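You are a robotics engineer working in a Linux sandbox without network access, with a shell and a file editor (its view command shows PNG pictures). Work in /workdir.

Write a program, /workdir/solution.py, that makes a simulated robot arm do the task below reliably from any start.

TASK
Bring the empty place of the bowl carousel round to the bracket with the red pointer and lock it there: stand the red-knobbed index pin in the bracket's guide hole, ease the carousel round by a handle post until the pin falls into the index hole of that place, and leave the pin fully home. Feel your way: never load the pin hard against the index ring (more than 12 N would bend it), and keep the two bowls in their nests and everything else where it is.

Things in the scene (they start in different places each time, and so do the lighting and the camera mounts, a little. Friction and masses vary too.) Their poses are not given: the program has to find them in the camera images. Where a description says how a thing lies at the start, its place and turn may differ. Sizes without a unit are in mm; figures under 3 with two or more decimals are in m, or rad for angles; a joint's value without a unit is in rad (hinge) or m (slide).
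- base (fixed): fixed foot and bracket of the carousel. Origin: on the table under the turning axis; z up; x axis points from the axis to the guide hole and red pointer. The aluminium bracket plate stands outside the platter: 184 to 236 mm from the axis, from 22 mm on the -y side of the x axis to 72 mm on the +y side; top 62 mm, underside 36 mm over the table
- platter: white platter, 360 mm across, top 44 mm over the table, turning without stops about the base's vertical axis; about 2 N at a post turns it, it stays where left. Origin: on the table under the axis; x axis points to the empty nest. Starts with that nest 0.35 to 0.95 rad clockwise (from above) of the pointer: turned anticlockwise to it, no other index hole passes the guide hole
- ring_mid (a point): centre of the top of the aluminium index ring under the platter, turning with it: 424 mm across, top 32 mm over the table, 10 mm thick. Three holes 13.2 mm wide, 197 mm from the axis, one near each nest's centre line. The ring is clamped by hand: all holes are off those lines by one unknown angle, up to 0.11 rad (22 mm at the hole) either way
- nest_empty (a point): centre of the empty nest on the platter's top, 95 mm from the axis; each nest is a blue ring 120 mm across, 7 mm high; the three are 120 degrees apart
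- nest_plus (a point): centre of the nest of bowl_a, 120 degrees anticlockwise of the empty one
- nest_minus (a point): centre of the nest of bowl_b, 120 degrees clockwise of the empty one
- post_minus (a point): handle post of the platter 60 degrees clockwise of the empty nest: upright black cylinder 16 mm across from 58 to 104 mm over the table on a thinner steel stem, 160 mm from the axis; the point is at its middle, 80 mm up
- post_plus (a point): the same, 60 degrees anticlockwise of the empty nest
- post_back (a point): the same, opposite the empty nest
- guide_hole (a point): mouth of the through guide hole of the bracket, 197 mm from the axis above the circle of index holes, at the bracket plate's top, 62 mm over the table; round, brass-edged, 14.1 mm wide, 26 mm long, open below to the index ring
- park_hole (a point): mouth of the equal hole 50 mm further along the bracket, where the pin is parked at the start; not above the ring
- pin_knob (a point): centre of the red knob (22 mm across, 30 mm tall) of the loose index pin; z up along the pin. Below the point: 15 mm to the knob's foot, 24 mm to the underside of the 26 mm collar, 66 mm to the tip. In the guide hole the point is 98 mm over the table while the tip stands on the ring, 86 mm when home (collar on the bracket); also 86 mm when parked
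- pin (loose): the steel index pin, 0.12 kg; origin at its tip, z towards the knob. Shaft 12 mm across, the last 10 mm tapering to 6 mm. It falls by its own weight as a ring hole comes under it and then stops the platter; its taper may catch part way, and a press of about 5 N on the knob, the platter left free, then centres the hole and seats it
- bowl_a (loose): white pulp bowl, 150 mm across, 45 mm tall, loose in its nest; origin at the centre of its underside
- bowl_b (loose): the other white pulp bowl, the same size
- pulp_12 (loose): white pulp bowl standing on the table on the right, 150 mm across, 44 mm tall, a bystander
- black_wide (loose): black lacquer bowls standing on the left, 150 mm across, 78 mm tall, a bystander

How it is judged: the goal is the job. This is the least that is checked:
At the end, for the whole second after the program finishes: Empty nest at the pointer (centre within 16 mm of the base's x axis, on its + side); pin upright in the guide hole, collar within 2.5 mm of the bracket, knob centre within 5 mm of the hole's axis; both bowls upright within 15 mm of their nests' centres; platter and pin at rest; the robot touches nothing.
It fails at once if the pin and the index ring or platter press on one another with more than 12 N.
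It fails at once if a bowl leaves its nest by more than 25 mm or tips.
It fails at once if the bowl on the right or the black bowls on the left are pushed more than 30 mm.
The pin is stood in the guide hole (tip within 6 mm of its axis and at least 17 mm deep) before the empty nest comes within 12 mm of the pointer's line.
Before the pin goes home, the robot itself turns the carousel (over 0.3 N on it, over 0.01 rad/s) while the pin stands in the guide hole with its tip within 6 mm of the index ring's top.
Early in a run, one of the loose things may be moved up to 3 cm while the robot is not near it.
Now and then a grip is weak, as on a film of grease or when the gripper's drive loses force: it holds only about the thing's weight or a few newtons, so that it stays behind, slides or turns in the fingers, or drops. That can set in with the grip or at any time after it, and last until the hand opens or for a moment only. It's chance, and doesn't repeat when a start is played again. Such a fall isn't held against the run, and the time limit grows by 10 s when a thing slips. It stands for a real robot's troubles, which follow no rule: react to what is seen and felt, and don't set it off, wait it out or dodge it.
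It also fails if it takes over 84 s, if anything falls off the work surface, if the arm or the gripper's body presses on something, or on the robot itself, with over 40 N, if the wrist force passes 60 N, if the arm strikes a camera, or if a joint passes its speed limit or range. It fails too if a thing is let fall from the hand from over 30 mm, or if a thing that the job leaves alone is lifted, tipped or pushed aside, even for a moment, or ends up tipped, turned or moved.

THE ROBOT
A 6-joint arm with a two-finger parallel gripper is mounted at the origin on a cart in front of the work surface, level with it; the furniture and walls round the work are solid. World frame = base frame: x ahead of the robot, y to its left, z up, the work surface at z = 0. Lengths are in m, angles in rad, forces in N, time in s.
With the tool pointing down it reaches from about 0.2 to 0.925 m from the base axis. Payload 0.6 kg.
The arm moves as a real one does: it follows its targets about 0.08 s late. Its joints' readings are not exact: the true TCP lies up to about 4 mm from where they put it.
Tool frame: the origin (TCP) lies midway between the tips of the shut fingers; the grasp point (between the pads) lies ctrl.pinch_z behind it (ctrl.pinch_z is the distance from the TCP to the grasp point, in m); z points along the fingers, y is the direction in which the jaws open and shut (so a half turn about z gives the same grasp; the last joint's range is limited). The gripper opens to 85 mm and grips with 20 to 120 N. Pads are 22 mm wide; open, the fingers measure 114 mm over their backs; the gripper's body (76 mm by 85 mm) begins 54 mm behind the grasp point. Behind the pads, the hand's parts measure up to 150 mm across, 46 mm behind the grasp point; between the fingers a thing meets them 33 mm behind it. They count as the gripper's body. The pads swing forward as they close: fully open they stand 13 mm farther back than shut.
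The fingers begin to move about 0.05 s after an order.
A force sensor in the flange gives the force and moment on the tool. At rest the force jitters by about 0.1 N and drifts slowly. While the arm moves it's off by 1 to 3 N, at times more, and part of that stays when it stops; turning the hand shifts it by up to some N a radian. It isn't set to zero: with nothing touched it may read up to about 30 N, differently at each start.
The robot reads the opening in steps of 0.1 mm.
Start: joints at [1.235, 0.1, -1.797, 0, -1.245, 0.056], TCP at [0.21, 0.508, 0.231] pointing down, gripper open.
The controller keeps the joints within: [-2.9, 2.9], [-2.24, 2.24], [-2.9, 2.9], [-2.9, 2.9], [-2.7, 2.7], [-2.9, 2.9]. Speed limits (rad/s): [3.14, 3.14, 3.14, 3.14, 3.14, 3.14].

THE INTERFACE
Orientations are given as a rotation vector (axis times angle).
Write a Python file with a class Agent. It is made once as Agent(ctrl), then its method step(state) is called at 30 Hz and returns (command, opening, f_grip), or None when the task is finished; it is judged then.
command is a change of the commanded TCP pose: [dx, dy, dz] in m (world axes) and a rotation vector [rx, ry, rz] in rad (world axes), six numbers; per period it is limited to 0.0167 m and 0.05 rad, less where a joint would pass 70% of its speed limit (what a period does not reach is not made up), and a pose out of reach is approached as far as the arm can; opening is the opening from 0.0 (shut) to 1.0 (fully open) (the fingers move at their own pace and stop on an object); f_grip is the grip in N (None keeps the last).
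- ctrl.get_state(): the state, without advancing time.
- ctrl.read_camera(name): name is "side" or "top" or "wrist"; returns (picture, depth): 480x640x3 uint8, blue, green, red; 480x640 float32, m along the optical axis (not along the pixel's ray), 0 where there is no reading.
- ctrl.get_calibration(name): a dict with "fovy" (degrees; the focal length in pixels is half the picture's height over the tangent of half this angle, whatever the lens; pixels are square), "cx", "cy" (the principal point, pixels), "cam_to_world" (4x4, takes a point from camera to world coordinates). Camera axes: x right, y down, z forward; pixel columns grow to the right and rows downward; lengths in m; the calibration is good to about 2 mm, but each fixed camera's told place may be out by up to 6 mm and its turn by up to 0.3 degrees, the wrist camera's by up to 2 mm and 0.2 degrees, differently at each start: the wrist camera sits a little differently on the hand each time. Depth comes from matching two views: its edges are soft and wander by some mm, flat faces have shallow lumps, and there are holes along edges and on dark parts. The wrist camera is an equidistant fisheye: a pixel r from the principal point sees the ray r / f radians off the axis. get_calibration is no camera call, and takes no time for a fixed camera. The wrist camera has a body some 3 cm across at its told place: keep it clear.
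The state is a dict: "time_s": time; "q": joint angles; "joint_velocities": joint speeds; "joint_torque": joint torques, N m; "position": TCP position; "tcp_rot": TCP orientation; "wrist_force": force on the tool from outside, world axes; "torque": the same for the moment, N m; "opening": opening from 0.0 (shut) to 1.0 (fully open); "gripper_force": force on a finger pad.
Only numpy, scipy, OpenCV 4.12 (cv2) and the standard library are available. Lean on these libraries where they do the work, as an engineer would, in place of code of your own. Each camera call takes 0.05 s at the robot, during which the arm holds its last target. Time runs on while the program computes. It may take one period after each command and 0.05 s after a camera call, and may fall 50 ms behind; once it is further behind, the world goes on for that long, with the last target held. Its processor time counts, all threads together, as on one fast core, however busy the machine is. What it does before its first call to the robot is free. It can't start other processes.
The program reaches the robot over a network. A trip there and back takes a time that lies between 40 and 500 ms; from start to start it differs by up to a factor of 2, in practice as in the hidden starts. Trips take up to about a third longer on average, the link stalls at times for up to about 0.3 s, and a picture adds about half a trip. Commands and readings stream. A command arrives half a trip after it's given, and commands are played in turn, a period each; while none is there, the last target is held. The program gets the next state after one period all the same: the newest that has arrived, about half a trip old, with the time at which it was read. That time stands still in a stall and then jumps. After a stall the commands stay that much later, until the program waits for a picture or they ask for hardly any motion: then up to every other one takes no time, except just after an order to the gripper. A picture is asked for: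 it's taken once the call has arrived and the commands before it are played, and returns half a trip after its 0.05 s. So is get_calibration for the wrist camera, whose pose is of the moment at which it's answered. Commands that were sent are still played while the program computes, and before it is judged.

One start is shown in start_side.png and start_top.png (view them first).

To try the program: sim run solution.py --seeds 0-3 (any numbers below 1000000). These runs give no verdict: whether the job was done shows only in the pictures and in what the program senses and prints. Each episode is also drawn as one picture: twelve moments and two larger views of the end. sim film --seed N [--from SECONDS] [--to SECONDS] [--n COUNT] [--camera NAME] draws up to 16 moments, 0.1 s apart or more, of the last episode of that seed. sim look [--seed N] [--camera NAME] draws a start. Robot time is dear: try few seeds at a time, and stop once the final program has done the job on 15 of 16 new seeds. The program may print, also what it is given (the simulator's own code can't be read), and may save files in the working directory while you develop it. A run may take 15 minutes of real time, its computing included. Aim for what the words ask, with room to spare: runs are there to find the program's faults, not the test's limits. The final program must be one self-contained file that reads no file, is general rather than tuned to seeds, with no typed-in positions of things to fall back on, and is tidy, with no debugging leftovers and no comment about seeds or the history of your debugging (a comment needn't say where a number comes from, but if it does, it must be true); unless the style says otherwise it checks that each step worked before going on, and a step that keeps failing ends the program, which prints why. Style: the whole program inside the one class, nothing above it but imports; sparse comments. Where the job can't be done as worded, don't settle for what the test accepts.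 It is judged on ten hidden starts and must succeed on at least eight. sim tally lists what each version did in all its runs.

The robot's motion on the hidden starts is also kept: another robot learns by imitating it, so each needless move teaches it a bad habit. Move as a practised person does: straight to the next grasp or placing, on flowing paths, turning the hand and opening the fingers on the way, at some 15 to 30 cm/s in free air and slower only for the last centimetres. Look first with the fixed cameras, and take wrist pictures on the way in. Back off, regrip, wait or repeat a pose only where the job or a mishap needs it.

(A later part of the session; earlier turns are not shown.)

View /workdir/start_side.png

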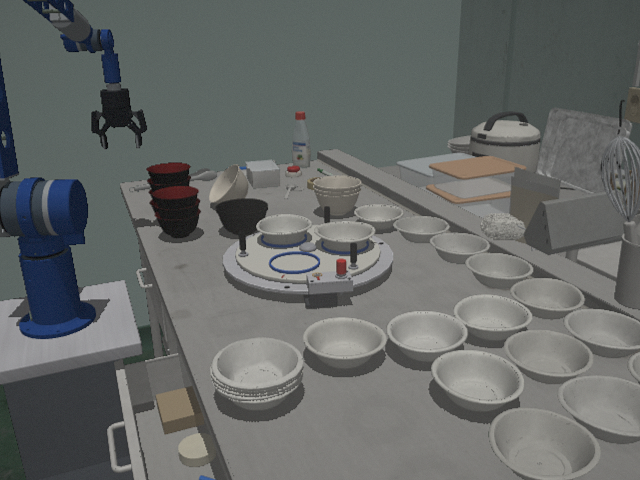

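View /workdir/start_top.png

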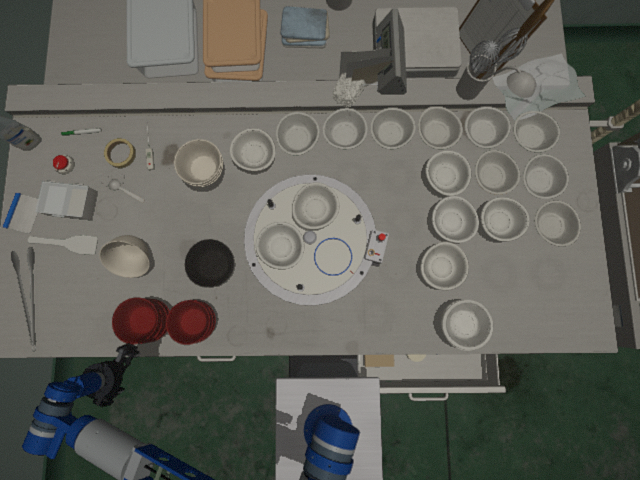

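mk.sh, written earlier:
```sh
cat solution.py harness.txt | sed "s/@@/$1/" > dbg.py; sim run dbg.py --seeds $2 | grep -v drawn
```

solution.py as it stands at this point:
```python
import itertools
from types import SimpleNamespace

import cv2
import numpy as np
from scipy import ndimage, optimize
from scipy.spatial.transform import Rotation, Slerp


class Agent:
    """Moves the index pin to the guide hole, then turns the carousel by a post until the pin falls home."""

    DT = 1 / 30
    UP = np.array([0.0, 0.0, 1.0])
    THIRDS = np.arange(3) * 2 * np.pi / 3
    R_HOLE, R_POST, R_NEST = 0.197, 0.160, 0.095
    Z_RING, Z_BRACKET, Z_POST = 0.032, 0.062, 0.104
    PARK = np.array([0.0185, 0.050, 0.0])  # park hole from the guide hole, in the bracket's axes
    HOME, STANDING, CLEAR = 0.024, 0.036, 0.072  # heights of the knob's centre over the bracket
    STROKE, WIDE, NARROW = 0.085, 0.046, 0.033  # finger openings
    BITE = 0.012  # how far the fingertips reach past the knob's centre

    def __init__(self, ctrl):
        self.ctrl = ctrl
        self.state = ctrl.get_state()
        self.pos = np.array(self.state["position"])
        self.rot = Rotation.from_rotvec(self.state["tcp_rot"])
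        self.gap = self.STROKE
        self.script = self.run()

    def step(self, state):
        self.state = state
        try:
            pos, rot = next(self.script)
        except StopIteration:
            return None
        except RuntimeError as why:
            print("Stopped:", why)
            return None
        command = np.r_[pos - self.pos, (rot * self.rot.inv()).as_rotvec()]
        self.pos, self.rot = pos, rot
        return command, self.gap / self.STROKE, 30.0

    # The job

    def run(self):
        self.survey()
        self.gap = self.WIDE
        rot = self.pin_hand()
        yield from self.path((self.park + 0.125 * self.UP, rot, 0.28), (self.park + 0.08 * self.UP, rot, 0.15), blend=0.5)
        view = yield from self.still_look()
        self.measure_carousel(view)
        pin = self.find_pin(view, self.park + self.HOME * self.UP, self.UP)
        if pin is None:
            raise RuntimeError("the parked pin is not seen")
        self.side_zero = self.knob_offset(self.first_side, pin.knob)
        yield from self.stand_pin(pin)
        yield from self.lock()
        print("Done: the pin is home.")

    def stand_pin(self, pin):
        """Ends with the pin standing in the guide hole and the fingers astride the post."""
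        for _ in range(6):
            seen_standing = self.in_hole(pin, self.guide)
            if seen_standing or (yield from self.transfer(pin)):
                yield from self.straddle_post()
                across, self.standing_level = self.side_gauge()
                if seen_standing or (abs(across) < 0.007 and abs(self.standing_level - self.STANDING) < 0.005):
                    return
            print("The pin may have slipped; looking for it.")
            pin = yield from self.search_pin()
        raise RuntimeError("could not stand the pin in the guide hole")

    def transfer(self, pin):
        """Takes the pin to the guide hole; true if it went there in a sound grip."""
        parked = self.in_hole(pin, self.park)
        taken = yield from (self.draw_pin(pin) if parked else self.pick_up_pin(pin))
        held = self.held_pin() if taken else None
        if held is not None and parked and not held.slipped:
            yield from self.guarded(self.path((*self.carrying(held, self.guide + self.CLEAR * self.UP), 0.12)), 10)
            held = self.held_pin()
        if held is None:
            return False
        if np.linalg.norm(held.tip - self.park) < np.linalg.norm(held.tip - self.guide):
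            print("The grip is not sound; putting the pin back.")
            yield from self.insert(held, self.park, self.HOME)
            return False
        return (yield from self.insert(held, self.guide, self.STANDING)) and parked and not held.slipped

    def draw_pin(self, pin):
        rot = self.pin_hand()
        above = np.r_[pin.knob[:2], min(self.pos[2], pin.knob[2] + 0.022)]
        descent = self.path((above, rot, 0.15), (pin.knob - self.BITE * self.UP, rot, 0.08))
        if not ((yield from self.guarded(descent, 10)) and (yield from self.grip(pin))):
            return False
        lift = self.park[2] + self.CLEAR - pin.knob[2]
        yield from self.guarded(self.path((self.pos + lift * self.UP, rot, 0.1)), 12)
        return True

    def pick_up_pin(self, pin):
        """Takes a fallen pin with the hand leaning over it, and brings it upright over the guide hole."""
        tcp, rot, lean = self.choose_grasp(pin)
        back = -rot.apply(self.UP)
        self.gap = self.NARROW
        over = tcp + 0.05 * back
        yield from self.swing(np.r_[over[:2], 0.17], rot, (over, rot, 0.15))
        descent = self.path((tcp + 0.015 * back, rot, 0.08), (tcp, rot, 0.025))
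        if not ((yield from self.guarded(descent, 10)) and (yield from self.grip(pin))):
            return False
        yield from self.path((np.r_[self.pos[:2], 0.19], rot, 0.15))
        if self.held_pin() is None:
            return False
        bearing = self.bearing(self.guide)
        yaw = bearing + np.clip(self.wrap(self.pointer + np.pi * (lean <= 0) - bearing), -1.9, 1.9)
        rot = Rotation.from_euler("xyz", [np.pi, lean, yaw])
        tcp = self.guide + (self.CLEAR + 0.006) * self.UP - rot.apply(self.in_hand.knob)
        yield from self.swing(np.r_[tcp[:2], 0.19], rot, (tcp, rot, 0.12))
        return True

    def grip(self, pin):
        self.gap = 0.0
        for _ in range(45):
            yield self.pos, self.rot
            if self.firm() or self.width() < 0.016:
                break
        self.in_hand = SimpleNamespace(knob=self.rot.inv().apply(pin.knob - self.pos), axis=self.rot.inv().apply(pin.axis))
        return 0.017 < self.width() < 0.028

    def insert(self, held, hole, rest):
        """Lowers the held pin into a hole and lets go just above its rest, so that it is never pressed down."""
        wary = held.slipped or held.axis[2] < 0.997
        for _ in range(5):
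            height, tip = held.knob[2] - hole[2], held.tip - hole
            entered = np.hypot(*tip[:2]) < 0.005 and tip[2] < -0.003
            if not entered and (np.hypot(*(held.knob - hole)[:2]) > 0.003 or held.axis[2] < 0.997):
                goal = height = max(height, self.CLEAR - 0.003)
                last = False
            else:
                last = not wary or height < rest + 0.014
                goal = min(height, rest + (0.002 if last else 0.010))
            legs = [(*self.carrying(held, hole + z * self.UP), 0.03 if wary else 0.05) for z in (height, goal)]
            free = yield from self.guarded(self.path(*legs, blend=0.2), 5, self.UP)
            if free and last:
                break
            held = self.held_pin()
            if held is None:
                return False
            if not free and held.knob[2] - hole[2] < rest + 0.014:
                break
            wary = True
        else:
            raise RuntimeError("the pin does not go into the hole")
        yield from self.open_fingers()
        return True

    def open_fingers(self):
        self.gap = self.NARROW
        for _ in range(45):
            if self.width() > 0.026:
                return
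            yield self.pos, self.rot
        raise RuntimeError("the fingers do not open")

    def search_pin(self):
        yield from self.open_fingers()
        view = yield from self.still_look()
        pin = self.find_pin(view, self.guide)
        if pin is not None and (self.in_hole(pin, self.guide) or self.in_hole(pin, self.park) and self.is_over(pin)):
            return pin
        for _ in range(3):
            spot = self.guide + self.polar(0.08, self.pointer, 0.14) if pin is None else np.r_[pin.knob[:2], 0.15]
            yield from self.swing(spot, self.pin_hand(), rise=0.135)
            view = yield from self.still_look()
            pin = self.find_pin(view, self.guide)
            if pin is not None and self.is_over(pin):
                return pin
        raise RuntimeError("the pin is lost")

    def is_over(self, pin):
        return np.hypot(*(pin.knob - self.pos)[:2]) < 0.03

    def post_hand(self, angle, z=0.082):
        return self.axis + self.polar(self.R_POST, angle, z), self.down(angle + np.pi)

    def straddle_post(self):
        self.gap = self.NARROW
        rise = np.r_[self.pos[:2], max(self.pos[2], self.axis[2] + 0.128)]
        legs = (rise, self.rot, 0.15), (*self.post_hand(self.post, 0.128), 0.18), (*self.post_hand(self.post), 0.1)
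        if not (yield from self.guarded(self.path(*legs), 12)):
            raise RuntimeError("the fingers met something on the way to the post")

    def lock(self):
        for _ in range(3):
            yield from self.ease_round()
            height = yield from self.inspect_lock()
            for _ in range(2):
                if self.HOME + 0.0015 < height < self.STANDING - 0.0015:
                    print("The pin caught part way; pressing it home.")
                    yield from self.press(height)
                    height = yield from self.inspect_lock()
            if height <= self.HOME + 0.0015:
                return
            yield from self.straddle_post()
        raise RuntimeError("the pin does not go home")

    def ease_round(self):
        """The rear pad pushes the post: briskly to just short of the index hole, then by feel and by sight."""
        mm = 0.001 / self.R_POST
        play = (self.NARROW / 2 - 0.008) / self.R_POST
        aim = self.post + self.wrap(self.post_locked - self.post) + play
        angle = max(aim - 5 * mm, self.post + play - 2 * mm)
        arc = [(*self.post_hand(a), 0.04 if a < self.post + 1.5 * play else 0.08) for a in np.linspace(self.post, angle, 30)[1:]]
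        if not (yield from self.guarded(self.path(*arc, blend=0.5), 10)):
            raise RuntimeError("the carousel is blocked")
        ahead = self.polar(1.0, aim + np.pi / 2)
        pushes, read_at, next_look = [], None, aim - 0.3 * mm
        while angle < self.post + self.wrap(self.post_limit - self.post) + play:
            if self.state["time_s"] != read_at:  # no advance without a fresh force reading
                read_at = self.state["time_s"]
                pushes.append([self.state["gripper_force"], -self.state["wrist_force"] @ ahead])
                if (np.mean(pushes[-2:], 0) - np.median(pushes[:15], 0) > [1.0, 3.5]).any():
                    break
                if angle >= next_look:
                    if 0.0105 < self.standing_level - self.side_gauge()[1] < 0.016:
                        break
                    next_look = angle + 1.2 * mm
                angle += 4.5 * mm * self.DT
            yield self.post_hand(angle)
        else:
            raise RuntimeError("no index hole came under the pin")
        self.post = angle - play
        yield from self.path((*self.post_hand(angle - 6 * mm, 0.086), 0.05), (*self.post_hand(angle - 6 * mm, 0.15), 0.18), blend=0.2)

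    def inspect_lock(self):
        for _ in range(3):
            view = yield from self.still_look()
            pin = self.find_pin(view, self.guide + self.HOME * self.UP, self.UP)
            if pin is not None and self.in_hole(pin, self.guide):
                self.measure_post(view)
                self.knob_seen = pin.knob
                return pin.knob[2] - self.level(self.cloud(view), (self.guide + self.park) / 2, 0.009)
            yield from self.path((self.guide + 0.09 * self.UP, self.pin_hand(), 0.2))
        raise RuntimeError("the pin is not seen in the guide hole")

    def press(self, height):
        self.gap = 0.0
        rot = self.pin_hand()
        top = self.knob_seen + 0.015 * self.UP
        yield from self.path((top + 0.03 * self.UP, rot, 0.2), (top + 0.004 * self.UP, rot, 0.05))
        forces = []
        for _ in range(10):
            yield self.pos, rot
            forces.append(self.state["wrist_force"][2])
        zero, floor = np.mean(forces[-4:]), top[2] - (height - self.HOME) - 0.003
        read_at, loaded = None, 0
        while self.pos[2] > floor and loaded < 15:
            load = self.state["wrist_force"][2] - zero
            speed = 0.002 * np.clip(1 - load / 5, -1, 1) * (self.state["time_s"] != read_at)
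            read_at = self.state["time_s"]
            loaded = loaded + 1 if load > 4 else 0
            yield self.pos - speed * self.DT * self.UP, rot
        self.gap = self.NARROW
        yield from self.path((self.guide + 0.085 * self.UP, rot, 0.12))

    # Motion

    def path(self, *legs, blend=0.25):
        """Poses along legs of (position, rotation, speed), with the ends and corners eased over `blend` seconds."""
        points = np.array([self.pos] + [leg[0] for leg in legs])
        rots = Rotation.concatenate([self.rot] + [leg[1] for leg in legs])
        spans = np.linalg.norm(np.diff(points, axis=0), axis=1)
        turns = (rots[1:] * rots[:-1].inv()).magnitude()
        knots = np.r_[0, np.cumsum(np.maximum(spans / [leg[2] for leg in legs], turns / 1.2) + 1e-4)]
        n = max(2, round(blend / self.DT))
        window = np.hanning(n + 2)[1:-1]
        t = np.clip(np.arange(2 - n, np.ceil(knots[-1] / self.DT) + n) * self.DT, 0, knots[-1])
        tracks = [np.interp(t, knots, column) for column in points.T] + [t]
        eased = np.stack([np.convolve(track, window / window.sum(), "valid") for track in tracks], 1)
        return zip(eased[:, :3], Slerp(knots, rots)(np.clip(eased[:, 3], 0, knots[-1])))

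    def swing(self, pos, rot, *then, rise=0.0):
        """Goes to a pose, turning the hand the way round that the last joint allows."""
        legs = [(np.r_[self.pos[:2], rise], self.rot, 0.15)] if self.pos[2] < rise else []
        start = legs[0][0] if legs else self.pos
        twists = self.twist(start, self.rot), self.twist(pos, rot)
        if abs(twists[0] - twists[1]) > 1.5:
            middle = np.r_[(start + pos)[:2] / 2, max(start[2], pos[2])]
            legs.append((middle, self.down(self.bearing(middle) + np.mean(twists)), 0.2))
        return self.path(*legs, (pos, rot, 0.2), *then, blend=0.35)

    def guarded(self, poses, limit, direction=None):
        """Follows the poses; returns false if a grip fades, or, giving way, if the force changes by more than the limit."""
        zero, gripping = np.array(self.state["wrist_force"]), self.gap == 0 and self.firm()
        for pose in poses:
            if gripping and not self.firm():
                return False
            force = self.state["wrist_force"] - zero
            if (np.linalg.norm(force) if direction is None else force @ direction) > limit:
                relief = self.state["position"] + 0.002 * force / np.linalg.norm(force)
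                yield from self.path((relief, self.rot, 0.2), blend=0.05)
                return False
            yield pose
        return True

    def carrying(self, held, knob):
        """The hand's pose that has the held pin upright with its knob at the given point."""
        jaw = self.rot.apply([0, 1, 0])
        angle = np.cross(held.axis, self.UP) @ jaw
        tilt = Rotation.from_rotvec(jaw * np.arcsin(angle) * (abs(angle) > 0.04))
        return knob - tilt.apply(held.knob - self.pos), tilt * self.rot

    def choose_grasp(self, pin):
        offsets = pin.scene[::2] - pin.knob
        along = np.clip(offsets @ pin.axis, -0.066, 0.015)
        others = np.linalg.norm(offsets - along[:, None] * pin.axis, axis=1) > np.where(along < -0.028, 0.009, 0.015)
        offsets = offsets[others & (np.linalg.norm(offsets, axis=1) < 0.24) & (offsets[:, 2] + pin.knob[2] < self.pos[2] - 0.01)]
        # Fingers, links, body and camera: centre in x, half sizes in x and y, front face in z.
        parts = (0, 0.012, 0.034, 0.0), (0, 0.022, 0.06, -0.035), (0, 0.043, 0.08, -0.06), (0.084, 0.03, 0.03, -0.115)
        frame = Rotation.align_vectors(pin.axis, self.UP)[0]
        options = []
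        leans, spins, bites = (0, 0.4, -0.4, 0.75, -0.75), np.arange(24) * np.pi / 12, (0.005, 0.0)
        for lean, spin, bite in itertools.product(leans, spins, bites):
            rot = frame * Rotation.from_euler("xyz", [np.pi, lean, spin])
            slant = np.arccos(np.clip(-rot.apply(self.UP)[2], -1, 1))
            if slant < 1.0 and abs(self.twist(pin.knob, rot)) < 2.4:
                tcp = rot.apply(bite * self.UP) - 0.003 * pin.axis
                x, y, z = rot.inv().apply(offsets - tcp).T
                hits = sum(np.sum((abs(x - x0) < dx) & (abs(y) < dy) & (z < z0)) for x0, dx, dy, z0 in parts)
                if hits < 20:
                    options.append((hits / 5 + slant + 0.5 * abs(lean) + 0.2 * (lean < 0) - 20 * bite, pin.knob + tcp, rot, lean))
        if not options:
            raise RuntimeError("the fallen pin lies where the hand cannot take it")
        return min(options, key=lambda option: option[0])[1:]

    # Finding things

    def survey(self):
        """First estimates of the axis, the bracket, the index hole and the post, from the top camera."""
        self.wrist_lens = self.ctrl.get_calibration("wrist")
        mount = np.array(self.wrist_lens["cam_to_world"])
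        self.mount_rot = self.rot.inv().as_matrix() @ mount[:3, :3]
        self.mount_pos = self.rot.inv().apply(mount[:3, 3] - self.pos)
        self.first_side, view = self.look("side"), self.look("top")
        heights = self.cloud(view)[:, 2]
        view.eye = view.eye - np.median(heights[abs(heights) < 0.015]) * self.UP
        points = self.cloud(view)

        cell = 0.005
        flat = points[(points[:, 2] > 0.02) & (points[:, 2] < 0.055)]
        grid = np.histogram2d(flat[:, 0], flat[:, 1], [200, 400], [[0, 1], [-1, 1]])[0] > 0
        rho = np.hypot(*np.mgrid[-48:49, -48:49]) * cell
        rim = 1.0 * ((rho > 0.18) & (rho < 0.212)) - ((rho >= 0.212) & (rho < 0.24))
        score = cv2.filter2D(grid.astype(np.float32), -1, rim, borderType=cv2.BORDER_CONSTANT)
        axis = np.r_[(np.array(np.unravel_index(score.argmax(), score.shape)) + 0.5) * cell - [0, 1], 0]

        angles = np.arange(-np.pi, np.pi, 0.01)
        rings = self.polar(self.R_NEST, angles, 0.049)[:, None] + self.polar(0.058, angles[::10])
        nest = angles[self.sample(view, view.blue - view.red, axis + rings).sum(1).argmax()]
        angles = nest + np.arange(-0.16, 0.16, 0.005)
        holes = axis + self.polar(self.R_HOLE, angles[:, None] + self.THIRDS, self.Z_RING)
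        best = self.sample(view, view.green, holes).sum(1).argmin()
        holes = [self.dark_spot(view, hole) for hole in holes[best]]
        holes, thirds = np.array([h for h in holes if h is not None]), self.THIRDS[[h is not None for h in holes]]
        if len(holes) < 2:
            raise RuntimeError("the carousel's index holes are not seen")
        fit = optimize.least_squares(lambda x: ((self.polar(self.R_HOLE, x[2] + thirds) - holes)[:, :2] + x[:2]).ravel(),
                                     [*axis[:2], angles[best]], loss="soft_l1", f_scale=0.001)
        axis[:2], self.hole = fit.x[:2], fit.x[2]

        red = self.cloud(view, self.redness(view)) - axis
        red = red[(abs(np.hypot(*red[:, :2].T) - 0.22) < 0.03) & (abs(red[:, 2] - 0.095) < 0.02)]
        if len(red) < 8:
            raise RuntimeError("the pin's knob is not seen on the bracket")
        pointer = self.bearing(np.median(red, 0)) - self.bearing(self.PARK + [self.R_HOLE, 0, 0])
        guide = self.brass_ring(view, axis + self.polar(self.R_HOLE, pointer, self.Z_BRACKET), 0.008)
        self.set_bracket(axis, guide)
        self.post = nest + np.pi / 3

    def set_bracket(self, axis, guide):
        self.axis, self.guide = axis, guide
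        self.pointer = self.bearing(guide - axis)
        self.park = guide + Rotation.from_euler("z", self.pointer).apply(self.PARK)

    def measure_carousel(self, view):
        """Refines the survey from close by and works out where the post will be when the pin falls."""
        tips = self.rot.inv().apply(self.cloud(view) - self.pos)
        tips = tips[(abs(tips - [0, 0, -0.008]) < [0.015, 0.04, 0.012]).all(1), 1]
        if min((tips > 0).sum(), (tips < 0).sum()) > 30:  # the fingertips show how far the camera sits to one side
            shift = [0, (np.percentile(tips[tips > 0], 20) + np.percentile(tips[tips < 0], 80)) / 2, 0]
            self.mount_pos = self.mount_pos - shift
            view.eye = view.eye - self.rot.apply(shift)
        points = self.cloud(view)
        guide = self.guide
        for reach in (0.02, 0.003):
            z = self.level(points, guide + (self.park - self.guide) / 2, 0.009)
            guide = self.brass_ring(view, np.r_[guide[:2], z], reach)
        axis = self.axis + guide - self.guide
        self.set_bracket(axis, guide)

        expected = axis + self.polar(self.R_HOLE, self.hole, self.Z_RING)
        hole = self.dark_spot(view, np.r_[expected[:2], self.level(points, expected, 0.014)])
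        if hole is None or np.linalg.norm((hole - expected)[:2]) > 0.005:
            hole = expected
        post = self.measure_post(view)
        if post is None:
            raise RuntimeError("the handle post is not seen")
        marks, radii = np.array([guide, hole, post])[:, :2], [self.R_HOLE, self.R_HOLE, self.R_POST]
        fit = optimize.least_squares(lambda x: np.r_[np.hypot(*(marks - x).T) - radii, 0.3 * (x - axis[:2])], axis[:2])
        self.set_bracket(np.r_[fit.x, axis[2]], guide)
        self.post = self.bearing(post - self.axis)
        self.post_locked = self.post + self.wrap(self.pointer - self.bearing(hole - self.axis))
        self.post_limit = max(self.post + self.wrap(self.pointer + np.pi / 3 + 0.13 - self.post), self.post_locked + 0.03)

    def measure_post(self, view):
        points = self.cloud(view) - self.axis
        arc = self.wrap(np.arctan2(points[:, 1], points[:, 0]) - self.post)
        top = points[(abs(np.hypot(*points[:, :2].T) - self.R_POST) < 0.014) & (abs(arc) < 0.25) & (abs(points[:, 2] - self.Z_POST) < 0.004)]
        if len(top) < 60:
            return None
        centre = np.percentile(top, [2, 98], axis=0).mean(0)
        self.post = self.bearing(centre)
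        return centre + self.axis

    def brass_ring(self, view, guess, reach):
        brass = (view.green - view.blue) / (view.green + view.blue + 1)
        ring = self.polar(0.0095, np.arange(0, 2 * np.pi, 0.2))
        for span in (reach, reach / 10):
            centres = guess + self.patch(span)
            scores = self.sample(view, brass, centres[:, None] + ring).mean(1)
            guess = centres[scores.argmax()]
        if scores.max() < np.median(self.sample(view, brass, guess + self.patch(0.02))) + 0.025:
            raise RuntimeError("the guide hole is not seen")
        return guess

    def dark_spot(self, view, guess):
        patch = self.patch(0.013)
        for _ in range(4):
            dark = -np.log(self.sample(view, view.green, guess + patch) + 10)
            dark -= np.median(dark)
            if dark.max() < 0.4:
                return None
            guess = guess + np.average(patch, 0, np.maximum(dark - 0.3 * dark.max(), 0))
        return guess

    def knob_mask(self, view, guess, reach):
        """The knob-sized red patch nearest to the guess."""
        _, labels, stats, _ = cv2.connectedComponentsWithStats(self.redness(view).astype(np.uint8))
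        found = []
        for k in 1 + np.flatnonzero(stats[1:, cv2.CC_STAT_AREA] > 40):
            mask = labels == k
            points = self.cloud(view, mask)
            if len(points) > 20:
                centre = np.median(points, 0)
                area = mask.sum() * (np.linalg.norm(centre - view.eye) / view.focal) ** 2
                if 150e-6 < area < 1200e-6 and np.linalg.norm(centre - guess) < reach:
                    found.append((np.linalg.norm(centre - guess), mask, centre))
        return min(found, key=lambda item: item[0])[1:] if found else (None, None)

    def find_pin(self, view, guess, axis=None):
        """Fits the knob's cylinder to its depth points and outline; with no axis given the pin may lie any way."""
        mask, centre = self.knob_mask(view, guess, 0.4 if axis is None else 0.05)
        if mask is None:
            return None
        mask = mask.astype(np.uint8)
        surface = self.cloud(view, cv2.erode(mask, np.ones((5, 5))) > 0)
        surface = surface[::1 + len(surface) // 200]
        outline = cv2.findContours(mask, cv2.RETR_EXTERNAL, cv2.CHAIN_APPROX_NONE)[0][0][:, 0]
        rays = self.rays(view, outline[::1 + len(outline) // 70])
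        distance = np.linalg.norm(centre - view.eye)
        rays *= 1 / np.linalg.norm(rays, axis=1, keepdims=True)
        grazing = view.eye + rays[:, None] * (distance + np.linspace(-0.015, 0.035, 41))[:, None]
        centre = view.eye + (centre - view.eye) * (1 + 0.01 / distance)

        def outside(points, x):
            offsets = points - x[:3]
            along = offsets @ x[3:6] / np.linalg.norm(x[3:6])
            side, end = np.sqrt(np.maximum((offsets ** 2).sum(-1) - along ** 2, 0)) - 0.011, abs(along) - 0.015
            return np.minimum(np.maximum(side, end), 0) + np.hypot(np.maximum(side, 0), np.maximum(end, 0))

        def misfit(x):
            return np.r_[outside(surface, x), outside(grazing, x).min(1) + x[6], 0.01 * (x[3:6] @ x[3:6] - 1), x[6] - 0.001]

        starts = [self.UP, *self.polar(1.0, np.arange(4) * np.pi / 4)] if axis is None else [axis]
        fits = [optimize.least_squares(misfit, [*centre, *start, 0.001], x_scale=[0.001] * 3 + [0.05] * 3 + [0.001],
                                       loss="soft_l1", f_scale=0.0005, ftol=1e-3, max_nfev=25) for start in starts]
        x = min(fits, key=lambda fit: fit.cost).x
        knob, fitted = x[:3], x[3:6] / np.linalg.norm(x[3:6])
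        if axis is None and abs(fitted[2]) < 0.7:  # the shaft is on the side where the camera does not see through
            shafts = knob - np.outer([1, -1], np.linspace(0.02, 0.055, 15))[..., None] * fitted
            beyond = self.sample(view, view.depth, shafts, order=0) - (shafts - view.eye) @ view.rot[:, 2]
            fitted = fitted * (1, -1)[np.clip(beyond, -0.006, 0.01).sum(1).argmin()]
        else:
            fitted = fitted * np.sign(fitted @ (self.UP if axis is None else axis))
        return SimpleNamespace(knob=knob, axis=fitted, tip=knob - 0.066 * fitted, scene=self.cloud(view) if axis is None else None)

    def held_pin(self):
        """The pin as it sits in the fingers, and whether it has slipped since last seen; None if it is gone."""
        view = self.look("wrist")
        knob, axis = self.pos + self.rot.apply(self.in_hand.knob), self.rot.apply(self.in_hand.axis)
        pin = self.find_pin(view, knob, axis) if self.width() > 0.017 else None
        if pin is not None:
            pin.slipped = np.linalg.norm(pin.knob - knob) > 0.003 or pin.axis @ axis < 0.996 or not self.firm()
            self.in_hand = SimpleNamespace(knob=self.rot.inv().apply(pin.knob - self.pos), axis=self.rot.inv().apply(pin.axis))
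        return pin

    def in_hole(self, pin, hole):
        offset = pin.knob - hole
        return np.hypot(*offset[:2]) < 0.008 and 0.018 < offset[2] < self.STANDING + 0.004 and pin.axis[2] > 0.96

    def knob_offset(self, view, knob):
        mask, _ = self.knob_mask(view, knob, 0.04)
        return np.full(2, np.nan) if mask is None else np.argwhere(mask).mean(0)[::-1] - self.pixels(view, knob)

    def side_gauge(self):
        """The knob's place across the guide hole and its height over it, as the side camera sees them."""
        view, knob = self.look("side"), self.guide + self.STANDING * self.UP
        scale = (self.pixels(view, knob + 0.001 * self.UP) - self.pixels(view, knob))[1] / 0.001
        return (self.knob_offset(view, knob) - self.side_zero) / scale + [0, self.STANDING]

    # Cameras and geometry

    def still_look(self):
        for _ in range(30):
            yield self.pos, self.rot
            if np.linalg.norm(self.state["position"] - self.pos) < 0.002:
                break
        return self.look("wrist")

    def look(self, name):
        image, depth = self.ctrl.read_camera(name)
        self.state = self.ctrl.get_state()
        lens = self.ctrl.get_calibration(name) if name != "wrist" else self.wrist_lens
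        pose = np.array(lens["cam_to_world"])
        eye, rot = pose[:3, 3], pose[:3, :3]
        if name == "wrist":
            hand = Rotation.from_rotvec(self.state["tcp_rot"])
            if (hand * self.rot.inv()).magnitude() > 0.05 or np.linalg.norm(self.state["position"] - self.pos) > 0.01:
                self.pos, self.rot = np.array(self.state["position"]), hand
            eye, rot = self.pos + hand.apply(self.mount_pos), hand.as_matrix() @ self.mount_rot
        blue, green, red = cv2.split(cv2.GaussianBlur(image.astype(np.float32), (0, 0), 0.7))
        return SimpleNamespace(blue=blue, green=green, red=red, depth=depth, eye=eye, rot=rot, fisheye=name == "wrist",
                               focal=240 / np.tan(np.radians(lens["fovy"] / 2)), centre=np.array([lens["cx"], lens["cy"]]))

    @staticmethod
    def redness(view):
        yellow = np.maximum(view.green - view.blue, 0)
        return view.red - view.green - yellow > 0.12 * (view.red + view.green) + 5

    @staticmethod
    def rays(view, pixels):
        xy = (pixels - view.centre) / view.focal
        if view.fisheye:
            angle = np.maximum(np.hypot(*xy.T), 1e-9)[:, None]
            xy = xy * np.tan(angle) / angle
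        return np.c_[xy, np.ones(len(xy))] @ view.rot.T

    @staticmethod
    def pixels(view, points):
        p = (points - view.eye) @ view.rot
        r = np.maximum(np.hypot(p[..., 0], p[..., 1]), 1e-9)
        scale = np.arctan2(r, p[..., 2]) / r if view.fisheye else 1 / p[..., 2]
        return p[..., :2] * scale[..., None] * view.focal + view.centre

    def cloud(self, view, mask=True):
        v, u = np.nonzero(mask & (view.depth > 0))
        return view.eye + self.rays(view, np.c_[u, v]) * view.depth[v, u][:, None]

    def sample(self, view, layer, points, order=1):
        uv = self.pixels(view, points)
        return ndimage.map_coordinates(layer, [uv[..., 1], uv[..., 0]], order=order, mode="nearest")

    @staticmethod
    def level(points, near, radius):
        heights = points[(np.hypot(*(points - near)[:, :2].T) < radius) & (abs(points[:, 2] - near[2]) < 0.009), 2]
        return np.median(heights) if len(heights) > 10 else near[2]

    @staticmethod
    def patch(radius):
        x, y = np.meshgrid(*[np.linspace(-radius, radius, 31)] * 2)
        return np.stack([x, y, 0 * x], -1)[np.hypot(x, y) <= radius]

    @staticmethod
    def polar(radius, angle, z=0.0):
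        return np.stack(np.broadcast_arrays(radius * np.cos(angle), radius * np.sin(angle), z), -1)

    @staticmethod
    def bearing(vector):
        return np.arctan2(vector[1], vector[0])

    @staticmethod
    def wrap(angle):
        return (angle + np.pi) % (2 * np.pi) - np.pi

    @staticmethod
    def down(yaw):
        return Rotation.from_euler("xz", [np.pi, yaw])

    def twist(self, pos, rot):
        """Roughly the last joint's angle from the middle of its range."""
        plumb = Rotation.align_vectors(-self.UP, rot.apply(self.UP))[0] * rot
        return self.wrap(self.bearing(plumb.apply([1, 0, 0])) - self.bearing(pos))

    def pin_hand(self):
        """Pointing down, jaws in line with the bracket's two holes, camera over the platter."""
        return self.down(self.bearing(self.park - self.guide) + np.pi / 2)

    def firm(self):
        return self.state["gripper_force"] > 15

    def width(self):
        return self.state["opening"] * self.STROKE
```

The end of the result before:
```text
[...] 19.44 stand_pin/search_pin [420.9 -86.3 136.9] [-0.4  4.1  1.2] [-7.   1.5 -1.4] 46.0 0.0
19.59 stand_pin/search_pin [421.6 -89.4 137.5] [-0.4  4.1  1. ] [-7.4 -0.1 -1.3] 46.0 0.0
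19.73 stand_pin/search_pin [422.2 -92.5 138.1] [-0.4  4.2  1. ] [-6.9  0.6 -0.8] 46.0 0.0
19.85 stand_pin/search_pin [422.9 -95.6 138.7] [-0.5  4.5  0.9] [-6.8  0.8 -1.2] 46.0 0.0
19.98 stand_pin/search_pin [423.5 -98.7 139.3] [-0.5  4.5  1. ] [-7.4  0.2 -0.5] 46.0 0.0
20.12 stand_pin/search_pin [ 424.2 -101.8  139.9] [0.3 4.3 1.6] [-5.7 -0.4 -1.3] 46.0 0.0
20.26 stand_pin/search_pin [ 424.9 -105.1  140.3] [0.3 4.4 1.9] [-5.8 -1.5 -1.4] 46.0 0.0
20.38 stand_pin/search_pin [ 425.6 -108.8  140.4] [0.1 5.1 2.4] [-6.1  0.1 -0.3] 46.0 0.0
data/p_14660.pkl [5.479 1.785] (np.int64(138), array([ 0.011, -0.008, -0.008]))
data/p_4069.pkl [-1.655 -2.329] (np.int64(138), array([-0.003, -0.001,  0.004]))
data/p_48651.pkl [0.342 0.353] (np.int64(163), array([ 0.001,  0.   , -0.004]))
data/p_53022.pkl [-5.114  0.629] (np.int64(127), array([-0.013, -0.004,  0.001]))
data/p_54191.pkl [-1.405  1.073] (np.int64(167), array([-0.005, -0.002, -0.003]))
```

```bash
cd /workdir; python3 - <<'E'
s=open('solution.py').read()
def rep(a,b,n=1):
    global s
    assert s.count(a)==n,(a,s.count(a))
    s=s.replace(a,b)
def between(a,b,new):
    global s
    i=s.index(a); j=s.index(b,i); s=s[:i]+new+s[j:]
between("        rise = np.r_[self.pos[:2], max","            raise RuntimeError(\"the fingers met",'''        way = self.swing(*self.post_hand(self.post, 0.128), (*self.post_hand(self.post), 0.1), rise=self.axis[2] + 0.128)
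        if not (yield from self.guarded(way, 10, self.UP)):
''')
rep("self.path(*arc, blend=0.5), 10)","self.path(*arc, blend=0.5), 15)")
rep('''        offsets = pin.scene[::2] - pin.knob
''','''        afar = np.minimum(*(np.linalg.norm(self.surroundings - spot, axis=1) for spot in (pin.knob, self.park))) > 0.07
        offsets = np.vstack([pin.scene[::2], self.surroundings[afar]]) - pin.knob
''')
rep('''        points = self.cloud(view)

        cell''','''        points = self.cloud(view)
        self.surroundings = points[points[:, 2] > 0.02]

        cell''')
open('solution.py','w').write(s)
h=open('harness.txt').read()
h=h.replace("'transit' if n[-1]=='transfer'","'transit' if n[-2:]==['transfer','guarded']")
open('harness.txt','w').write(h)
E
sh mk.sh "('transit',4,999,21.85)" 9; sh mk.sh "('transit',8,14,45)" 10;  sh mk.sh "('lift',12,3,22.0)" 11; sh mk.sh "('insert',6,3,22.0)" 12
```

```text
seed 9: ran (15.17 s, 0.32 s of it while the program computed)
  peaks (forces smoothed over 0.04 s; joint_speed as a share of its limit): {'wrist_N': 4.07, 'joint_speed': 0.38}
  printed:
    3.77 turn top 61.2 wrist 61.4 shift [-8.19 -4.38 -1.58] ptr -145
    3.77 pin (array([18.27, 50.07, 23.82]), array([ 0.  , -0.02,  1.  ]), 'hand', array([-8.96,  2.11, 57.76])) w 46.0
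    6.08 pin (array([18.44, 50.08, 72.18]), array([-0.01, -0.01,  1.  ]), 'hand', array([ -0.15,   0.06, -12.18])) w 20.8
    6.93 pin (array([-0.07, -0.01, 71.9 ]), array([-0.03,  0.01,  1.  ]), 'hand', array([ -0.09,   0.03, -12.07])) w 20.8
    10.03 side [-0.36 35.41] off -69.9
    12.82 side [ 0.09 23.15] off -0.2
    13.75 pin (array([ 0.64, -2.18, 23.12]), array([-0.02,  0.01,  1.  ]), 'hand', array([  61.28, -171.38,   64.88])) w 33.0
    13.75 height 24.08 post off -1.5
    Done: the pin is home.
    key 53022
1 run
seed 10: ran (19.35 s, 0.41 s of it while the program computed)
  peaks (forces smoothed over 0.04 s; joint_speed as a share of its limit): {'wrist_N': 4.01, 'joint_speed': 0.34}
  printed:
    4.32 turn top 127.4 wrist 127.8 shift [-3.43 -4.69 -3.41] ptr -132
    4.32 pin (array([18.1 , 50.25, 23.6 ]), array([0.02, 0.01, 1.  ]), 'hand', array([-4.97,  2.63, 59.8 ])) w 46.0
    6.18 GUARD ['run']
    6.53 pin (array([17.54, 50.35, 31.5 ]), array([-0.01,  0.  ,  1.  ]), 'hand', array([ 0.57, -0.1 , -4.9 ])) w 21.7
    The grip is not sound; putting the pin back.
    The pin may have slipped; looking for it.
    7.36 pin (array([18.04, 50.28, 24.03]), array([ 0.02, -0.  ,  1.  ]), 'hand', array([ 1.1 ,  0.  , -2.93])) w 33.0
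    9.03 pin (array([17.8 , 50.3 , 72.14]), array([0., 0., 1.]), 'hand', array([  0.23,  -0.07, -12.14])) w 20.8
    9.93 pin (array([-0.05, -0.07, 72.02]), array([0.  , 0.01, 1.  ]), 'hand', array([  0.25,  -0.15, -12.16])) w 20.8
    12.96 side [-0.1  33.19] off -136.3
    16.49 side [ 4.02 33.26] off -0.2
    16.93 side [ 1.34 22.24] off 1.0
    17.90 pin (array([-0.07, -0.36, 23.13]), array([ 0.03, -0.01,  1.  ]), 'hand', array([  75.05, -177.71,   64.87])) w 33.0
    17.90 height 23.86 post off 0.1
    Done: the pin is home.
    key 35296
1 run
seed 11: ran (19.22 s, 0.44 s of it while the program computed)
  peaks (forces smoothed over 0.04 s; joint_speed as a share of its limit): {'wrist_N': 4.02, 'joint_speed': 0.35}
  printed:
    4.39 turn top 124.3 wrist 123.8 shift [ 2.65  0.   -3.51] ptr -144
    4.39 pin (array([18.09, 49.81, 24.03]), array([ 0.02, -0.  ,  1.  ]), 'hand', array([ 2.28,  0.4 , 59.48])) w 46.0
    6.17 FAULT ('lift', 12, 3, 22.0)
    6.34 GUARD ['run']
    The pin may have slipped; looking for it.
    7.07 pin (array([18.05, 50.13, 24.21]), array([-0., -0.,  1.]), 'hand', array([ 0.14,  0.29, 29.15])) w 33.0
    9.08 pin (array([17.61, 50.08, 72.47]), array([-0.01,  0.01,  1.  ]), 'hand', array([  0.4 ,  -0.2 , -12.47])) w 20.9
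    9.97 pin (array([-0.23,  0.14, 72.05]), array([-0.01, -0.  ,  1.  ]), 'hand', array([  0.66,  -0.15, -12.53])) w 20.9
    12.73 side [ 2.01 34.56] off -132.3
    16.37 side [ 4.73 35.04] off -0.2
    16.81 side [ 1.65 23.02] off 1.0
    17.78 pin (array([-1.06,  0.34, 23.17]), array([0.02, 0.01, 1.  ]), 'hand', array([  49.99, -162.51,   64.83])) w 33.0
    17.78 height 24.03 post off 0.1
    Done: the pin is home.
    key 80246
1 run
seed 12: ran (15.2 s, 0.33 s of it while the program computed)
  peaks (forces smoothed over 0.04 s; joint_speed as a share of its limit): {'wrist_N': 4.01, 'joint_speed': 0.33}
  printed:
    4.03 turn top 135.9 wrist 135.8 shift [-1.6  -5.27 -0.6 ] ptr -114
    4.03 pin (array([18.37, 50.1 , 23.6 ]), array([0.01, 0.01, 1.  ]), 'hand', array([-5.02,  2.55, 57.01])) w 46.0
    6.01 GUARD ['run']
    6.15 pin (array([17.55, 50.39, 70.6 ]), array([-0.03,  0.01,  1.  ]), 'hand', array([  0.87,  -0.01, -11.58])) w 20.6
    6.99 pin (array([ 0.15,  0.07, 69.25]), array([-0.03, -0.  ,  1.  ]), 'hand', array([ 0.75,  0.1 , -8.83])) w 20.6
    7.15 FAULT ('insert', 6, 3, 22.0)
    7.36 GUARD ['run']
    7.54 pin (array([ 0.25, -0.17, 44.55]), array([-0.01,  0.01,  1.  ]), 'hand', array([0.46, 0.03, 1.87])) w 20.2
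    9.29 side [ 0.22 34.61] off -144.3
    12.83 side [ 0.28 22.74] off -0.2
    13.78 pin (array([ 0.03, -3.17, 22.78]), array([-0.  ,  0.01,  1.  ]), 'hand', array([  80.61, -180.58,   65.22])) w 33.0
    13.78 height 23.87 post off -1.6
    Done: the pin is home.
    key 44033
1 run
```

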